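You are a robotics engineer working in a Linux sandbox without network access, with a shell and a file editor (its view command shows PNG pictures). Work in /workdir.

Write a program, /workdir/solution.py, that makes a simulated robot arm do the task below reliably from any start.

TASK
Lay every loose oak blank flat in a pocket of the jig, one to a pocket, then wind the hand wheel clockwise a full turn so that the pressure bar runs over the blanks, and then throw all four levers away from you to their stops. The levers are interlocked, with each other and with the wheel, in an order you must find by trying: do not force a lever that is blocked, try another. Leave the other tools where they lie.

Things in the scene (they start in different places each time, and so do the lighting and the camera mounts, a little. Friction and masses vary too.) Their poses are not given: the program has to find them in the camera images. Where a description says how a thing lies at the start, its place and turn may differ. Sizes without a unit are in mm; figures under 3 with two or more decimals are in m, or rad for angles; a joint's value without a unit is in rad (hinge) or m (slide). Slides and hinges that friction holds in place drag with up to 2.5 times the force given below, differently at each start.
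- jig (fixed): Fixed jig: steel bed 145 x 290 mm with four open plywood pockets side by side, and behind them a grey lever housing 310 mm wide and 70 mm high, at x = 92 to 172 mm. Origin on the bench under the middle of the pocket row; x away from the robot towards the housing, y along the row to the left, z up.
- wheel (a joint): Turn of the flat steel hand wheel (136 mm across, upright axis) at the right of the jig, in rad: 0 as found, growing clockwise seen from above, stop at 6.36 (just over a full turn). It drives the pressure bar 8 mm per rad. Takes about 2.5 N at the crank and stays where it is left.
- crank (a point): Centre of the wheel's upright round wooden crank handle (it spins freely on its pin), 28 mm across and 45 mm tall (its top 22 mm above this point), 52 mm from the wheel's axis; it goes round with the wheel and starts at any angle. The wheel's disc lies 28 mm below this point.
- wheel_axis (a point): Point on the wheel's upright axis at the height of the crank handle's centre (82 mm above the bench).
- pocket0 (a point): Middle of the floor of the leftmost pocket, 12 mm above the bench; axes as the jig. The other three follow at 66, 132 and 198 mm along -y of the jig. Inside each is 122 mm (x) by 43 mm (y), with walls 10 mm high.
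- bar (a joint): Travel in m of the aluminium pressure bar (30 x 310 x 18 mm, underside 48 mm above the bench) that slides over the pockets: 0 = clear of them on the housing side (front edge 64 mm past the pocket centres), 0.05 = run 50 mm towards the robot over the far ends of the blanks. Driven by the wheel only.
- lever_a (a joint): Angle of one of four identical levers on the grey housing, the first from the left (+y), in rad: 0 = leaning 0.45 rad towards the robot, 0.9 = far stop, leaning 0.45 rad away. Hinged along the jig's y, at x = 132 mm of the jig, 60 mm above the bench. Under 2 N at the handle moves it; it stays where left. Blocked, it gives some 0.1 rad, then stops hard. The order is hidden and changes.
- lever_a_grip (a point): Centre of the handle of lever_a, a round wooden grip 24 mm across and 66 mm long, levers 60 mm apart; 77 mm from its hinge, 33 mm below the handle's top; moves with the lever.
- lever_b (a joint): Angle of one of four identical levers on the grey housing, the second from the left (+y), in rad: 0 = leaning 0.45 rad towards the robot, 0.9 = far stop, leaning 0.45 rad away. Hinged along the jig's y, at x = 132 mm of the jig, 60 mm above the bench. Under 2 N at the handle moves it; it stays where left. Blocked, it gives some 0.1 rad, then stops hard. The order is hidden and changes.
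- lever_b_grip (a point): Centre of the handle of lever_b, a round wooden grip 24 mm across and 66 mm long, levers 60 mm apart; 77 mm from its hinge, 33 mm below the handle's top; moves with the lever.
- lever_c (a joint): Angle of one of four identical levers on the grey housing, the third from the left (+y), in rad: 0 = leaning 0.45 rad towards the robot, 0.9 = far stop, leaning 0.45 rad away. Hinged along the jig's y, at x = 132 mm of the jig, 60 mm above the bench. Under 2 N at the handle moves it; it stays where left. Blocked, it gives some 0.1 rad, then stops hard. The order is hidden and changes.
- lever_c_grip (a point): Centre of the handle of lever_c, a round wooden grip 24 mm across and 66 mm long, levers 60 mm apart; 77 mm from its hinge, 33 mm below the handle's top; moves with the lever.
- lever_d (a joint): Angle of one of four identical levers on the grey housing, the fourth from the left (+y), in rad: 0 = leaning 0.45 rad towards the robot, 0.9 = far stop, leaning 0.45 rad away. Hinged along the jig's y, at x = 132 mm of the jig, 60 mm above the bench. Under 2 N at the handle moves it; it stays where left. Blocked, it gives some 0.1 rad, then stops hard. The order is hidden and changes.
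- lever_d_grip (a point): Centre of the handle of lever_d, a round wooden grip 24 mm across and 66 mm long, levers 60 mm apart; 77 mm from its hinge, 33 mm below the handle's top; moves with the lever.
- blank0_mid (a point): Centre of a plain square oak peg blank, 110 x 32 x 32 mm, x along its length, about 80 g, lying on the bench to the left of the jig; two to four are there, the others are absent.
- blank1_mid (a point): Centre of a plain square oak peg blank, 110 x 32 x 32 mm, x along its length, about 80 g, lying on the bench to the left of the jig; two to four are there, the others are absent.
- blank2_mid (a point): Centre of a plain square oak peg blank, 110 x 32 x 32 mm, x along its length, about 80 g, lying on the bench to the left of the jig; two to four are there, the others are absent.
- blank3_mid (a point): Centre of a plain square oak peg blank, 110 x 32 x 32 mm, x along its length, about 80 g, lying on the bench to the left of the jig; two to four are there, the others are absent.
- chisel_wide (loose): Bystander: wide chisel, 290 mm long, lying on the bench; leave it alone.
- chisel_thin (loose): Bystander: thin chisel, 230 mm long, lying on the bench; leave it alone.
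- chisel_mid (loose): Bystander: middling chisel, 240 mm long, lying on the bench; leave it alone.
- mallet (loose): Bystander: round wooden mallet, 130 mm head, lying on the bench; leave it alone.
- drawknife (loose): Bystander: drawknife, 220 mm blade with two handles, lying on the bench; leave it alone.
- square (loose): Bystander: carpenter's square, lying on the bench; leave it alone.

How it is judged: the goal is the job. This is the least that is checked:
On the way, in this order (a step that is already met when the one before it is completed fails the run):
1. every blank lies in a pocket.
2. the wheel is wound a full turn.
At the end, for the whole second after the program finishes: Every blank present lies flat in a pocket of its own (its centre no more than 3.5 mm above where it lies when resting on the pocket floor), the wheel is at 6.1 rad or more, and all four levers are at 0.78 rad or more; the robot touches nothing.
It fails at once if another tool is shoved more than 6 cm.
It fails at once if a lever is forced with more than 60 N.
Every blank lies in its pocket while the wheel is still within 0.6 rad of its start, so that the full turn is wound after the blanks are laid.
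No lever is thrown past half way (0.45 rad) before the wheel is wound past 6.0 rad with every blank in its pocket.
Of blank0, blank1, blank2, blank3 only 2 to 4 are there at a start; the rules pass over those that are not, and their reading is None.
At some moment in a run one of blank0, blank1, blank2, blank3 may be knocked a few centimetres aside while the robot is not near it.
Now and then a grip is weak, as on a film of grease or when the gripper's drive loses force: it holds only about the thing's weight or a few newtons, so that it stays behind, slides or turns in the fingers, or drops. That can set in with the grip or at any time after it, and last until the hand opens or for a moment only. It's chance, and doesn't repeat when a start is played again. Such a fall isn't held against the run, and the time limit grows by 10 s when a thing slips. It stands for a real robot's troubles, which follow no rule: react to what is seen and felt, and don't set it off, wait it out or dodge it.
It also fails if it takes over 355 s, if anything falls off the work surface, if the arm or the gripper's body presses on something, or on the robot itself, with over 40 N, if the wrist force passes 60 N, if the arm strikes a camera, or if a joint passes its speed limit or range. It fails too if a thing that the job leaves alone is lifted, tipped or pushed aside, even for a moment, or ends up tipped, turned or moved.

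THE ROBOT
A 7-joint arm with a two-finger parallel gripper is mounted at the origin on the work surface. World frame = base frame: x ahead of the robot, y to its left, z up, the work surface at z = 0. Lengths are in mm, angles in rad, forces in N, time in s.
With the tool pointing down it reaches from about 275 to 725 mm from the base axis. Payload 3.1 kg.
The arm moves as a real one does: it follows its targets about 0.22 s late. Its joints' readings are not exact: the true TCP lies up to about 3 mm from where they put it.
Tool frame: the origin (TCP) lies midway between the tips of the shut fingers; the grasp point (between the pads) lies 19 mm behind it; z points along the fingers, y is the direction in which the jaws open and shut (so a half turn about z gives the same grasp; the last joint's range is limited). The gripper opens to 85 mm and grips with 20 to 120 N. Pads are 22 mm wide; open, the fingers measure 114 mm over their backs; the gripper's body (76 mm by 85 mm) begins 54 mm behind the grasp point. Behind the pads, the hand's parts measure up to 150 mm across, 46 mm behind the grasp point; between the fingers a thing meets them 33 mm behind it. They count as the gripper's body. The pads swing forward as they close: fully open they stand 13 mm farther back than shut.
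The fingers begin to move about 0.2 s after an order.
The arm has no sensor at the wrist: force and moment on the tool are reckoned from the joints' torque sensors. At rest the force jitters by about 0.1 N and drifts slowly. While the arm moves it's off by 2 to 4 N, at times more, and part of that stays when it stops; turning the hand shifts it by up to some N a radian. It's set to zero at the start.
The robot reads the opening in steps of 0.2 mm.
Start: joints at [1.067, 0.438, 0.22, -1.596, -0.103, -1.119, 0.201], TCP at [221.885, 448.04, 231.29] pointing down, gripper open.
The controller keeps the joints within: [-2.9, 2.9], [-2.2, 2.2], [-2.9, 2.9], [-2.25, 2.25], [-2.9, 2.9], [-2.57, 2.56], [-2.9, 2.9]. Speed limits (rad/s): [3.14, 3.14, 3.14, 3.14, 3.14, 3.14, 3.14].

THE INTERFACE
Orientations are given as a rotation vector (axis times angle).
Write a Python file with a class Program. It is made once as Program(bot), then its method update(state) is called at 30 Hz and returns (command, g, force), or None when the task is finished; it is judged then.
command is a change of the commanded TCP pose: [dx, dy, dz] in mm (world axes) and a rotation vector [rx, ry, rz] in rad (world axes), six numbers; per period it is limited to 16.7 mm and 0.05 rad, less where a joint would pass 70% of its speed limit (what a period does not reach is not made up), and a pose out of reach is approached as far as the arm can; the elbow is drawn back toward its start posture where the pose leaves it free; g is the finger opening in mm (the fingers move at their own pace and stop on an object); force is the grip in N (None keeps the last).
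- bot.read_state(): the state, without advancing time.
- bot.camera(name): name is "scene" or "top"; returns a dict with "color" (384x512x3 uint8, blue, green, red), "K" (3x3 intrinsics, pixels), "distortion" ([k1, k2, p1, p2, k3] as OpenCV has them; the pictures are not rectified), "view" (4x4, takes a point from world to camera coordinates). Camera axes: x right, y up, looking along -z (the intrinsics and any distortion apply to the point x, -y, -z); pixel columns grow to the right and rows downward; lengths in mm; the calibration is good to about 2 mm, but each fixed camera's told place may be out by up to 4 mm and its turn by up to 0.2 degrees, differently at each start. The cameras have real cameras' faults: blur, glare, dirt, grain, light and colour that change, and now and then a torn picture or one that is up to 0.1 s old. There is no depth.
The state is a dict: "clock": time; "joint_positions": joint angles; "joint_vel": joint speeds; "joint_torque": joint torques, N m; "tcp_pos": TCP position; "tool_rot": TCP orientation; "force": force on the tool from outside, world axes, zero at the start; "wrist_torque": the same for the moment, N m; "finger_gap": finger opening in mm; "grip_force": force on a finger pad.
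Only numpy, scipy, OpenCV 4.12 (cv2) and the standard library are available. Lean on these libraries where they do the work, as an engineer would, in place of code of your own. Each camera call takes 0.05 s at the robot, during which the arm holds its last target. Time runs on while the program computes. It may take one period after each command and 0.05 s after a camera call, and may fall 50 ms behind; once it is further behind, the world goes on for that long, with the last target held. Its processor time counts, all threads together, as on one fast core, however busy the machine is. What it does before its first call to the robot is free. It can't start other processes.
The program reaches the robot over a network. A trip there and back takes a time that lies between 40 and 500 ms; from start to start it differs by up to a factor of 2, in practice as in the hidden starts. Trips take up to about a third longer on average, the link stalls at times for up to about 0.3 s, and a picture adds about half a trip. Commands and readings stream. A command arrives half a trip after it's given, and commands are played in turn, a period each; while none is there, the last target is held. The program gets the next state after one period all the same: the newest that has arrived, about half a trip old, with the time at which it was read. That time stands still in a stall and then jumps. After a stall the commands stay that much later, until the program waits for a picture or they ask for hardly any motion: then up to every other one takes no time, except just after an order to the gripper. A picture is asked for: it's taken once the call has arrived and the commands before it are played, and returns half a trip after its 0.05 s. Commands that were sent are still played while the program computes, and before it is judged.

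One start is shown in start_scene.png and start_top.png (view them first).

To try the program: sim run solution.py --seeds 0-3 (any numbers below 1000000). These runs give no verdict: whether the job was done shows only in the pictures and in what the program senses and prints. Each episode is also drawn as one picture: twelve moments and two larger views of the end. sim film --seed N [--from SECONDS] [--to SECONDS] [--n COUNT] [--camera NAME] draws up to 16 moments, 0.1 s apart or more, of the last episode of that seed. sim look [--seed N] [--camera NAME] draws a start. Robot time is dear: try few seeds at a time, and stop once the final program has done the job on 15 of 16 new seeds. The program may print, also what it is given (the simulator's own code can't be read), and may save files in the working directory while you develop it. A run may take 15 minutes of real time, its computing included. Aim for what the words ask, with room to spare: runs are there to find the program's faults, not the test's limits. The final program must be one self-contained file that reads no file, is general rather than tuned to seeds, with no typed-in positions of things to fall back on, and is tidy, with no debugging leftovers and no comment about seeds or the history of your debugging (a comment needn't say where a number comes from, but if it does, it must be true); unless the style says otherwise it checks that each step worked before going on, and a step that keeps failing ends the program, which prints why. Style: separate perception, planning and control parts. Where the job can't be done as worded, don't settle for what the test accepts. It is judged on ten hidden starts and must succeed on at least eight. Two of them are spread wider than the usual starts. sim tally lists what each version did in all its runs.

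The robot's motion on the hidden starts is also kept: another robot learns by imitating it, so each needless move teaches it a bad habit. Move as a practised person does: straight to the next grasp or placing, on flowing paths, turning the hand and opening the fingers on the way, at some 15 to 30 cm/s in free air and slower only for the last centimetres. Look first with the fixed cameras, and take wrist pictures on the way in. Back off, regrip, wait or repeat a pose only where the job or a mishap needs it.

View /workdir/start_scene.png

View /workdir/start_top.png

```bash
cd /workdir; ls -la; sim --help; sim run --help; sim look --help; sim film --help; nproc; python3 -c "import cv2,scipy,numpy;print(cv2.__version__,scipy.__version__,numpy.__version__)"
```

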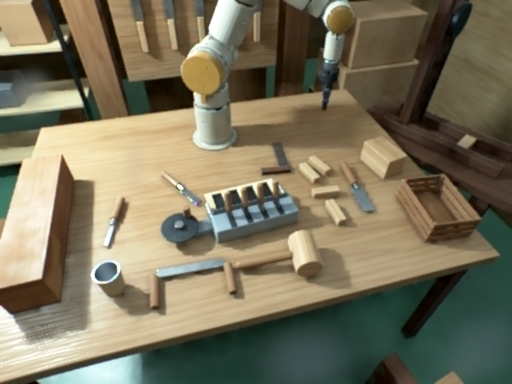

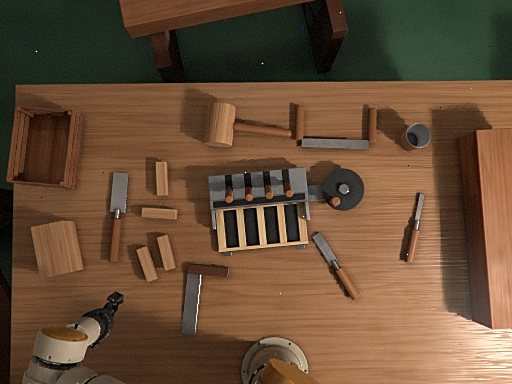

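```text
total 576
drwxr-xr-x  3 agent agent   4096 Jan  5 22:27 .
drwxr-xr-x 23 root  root    4096 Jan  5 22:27 ..
drwxr-xr-x  2 agent agent   4096 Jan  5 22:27 pics
-rw-r--r--  1 agent agent 249221 Jan  1  1970 start_scene.png
-rw-r--r--  1 agent agent 326031 Jan  1  1970 start_top.png
usage: sim [-h] {run,look,film,tally} ...

positional arguments:
  {run,look,film,tally}

options:
  -h, --help            show this help message and exit
usage: sim run [-h] [--seeds SEEDS] [--film] program

positional arguments:
  program

options:
  -h, --help     show this help message and exit
  --seeds SEEDS
  --film
usage: sim look [-h] [--seed SEED] [--camera CAMERA]

options:
  -h, --help       show this help message and exit
  --seed SEED
  --camera CAMERA
usage: sim film [-h] [--seed SEED] [--from START] [--to STOP] [--n N]
                [--camera CAMERA]

options:
  -h, --help       show this help message and exit
  --seed SEED
  --from START
  --to STOP
  --n N
  --camera CAMERA
4
4.12.0 1.16.1 2.3.5
```

```bash
cd /workdir; sim look --seed 1; sim look --seed 2 --camera top; ls pics; python3 -c "
import cv2
a=cv2.imread('start_top.png')[120:320,110:390];b=cv2.imread('start_scene.png')[120:280,120:400]
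import numpy as np
cv2.imwrite('z.png',cv2.resize(np.vstack([a,b]),None,fx=4,fy=4,interpolation=cv2.INTER_CUBIC))"
```

View /workdir/z.png

```text
picture: /workdir/pics/look_1.png
picture: /workdir/pics/look_2.png
look_1.png
look_2.png
```

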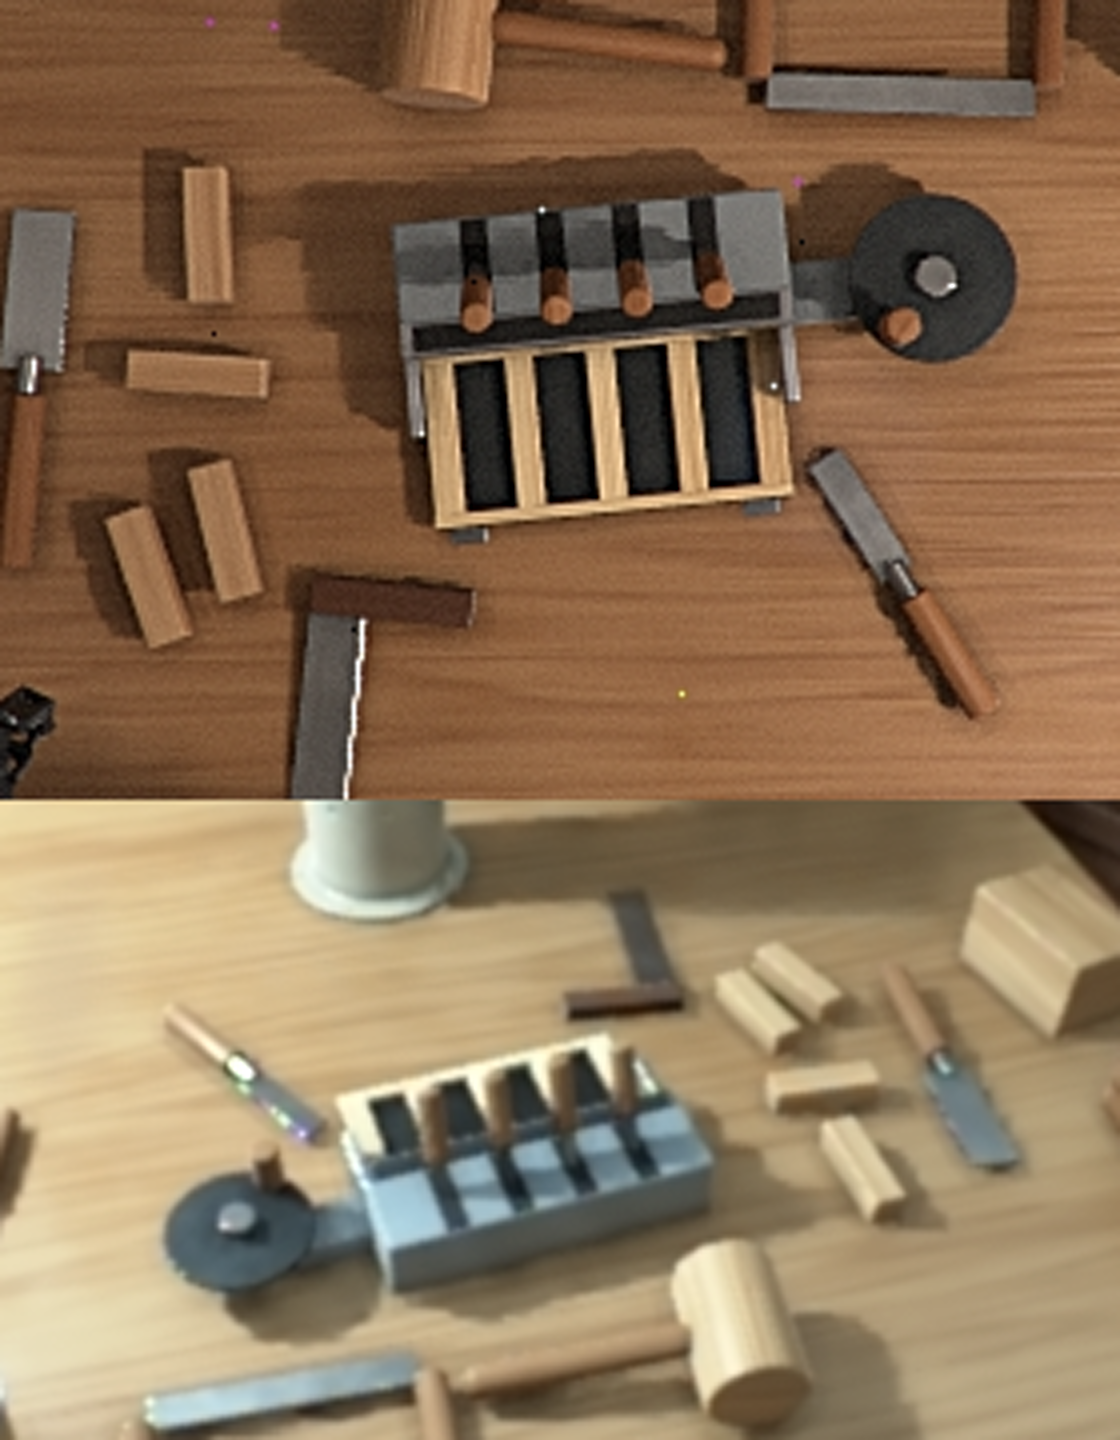

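View /workdir/pics/look_1.png

View /workdir/pics/look_2.png

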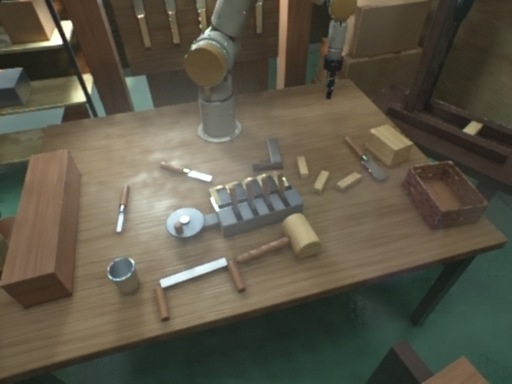

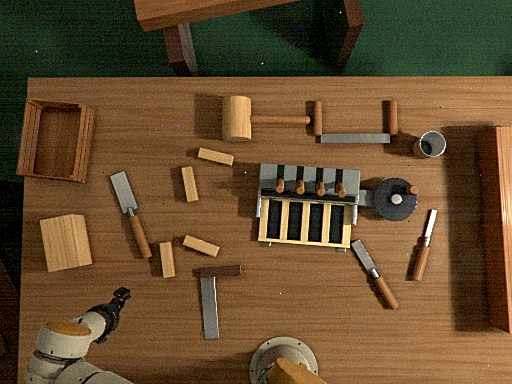

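```bash
cd /workdir; mkdir -p data; cat > cap.py <<'E'
import numpy as np, pickle, time
class Program:
    def __init__(s,bot): s.bot=bot
    def update(s,st):
        d={'st':st,'top':[],'scene':[]}
        ts=[st['clock']]
        for i in range(3):
            for c in('top','scene'):
                d[c].append(s.bot.camera(c)); ts.append(s.bot.read_state()['clock'])
        n='%06d'%(int(abs(d['top'][0]['view'][0][3])*1e5)%1000000)
        pickle.dump(d,open('/workdir/data/c_%s.pkl'%n,'wb'))
        print('ID',n,np.round(ts,2))
        return None
E
time sim run cap.py --seeds 0-23 | tee cap.log | head -60; ls data pics
```

```text
seed 0: ran (2.55 s)
  peaks (forces smoothed over 0.04 s; joint_speed as a share of its limit): {'wrist_N': 0.23, 'joint_speed': 0.0}
  printed:
    ID 589704 [0.   0.16 0.37 0.57 0.78 0.99 1.2 ]
seed 1: ran (2.58 s)
  peaks (forces smoothed over 0.04 s; joint_speed as a share of its limit): {'wrist_N': 0.23, 'joint_speed': 0.0}
  printed:
    ID 349126 [0.   0.15 0.37 0.58 0.79 1.01 1.23]
seed 2: ran (2.48 s)
  peaks (forces smoothed over 0.04 s; joint_speed as a share of its limit): {'wrist_N': 0.23, 'joint_speed': 0.0}
  printed:
    ID 871990 [0.   0.14 0.34 0.54 0.74 0.93 1.13]
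seed 3: ran (2.6 s)
  peaks (forces smoothed over 0.04 s; joint_speed as a share of its limit): {'wrist_N': 0.23, 'joint_speed': 0.0}
  printed:
    ID 245967 [0.   0.17 0.38 0.59 0.82 1.03 1.25]
seed 4: ran (2.53 s)
  peaks (forces smoothed over 0.04 s; joint_speed as a share of its limit): {'wrist_N': 0.23, 'joint_speed': 0.0}
  printed:
    ID 735248 [0.   0.16 0.37 0.57 0.78 0.98 1.18]
seed 5: ran (2.83 s)
  peaks (forces smoothed over 0.04 s; joint_speed as a share of its limit): {'wrist_N': 0.23, 'joint_speed': 0.0}
  printed:
    ID 648662 [0.   0.18 0.44 0.69 0.95 1.21 1.46]
seed 6: ran (2.8 s)
  peaks (forces smoothed over 0.04 s; joint_speed as a share of its limit): {'wrist_N': 0.23, 'joint_speed': 0.0}
  printed:
    ID 231185 [0.   0.18 0.42 0.68 0.92 1.18 1.43]
seed 7: ran (3.08 s)
  peaks (forces smoothed over 0.04 s; joint_speed as a share of its limit): {'wrist_N': 0.23, 'joint_speed': 0.0}
  printed:
    ID 668068 [0.   0.21 0.5  0.82 1.11 1.41 1.69]
seed 8: ran (2.85 s)
  peaks (forces smoothed over 0.04 s; joint_speed as a share of its limit): {'wrist_N': 0.23, 'joint_speed': 0.0}
  printed:
    ID 539145 [0.   0.2  0.45 0.71 0.97 1.23 1.48]
seed 9: ran (2.98 s)
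  peaks (forces smoothed over 0.04 s; joint_speed as a share of its limit): {'wrist_N': 0.23, 'joint_speed': 0.0}
  printed:
    ID 623972 [0.   0.2  0.48 0.72 1.04 1.32 1.6 ]
seed 10: ran (3.02 s)
  peaks (forces smoothed over 0.04 s; joint_speed as a share of its limit): {'wrist_N': 0.23, 'joint_speed': 0.0}
  printed:
    ID 771912 [0.   0.19 0.47 0.73 1.12 1.38 1.65]
seed 11: ran (2.88 s)
  peaks (forces smoothed over 0.04 s; joint_speed as a share of its limit): {'wrist_N': 0.23, 'joint_speed': 0.0}
  printed:
    ID 861725 [0.   0.2  0.46 0.72 0.98 1.26 1.52]
seed 12: ran (2.49 s)
  peaks (forces smoothed over 0.04 s; joint_speed as a share of its limit): {'wrist_N': 0.23, 'joint_speed': 0.0}
  printed:
    ID 062400 [0.   0.14 0.34 0.54 0.75 0.94 1.14]
seed 13: ran (2.62 s)
  peaks (forces smoothed over 0.04 s; joint_speed as a share of its limit): {'wrist_N': 0.23, 'joint_speed': 0.0}
  printed:
    ID 484404 [0.   0.16 0.38 0.6  0.82 1.05 1.26]
seed 14: ran (2.7 s)
  peaks (forces smoothed over 0.04 s; joint_speed as a share of its limit): {'wrist_N': 0.23, 'joint_speed': 0.0}
  printed:
    ID 976562 [0.   0.18 0.39 0.63 0.87 1.11 1.33]
data:
c_062400.pkl
c_231185.pkl
c_245967.pkl
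c_349126.pkl
c_484404.pkl
c_539145.pkl
c_589704.pkl
c_623972.pkl
c_637232.pkl
c_648662.pkl
c_668068.pkl
c_735248.pkl
c_771912.pkl
c_861725.pkl
c_871990.pkl
c_905115.pkl
c_976562.pkl

pics:
look_1.png
look_2.png

real	0m24.466s
user	0m0.023s
sys	0m0.013s
```

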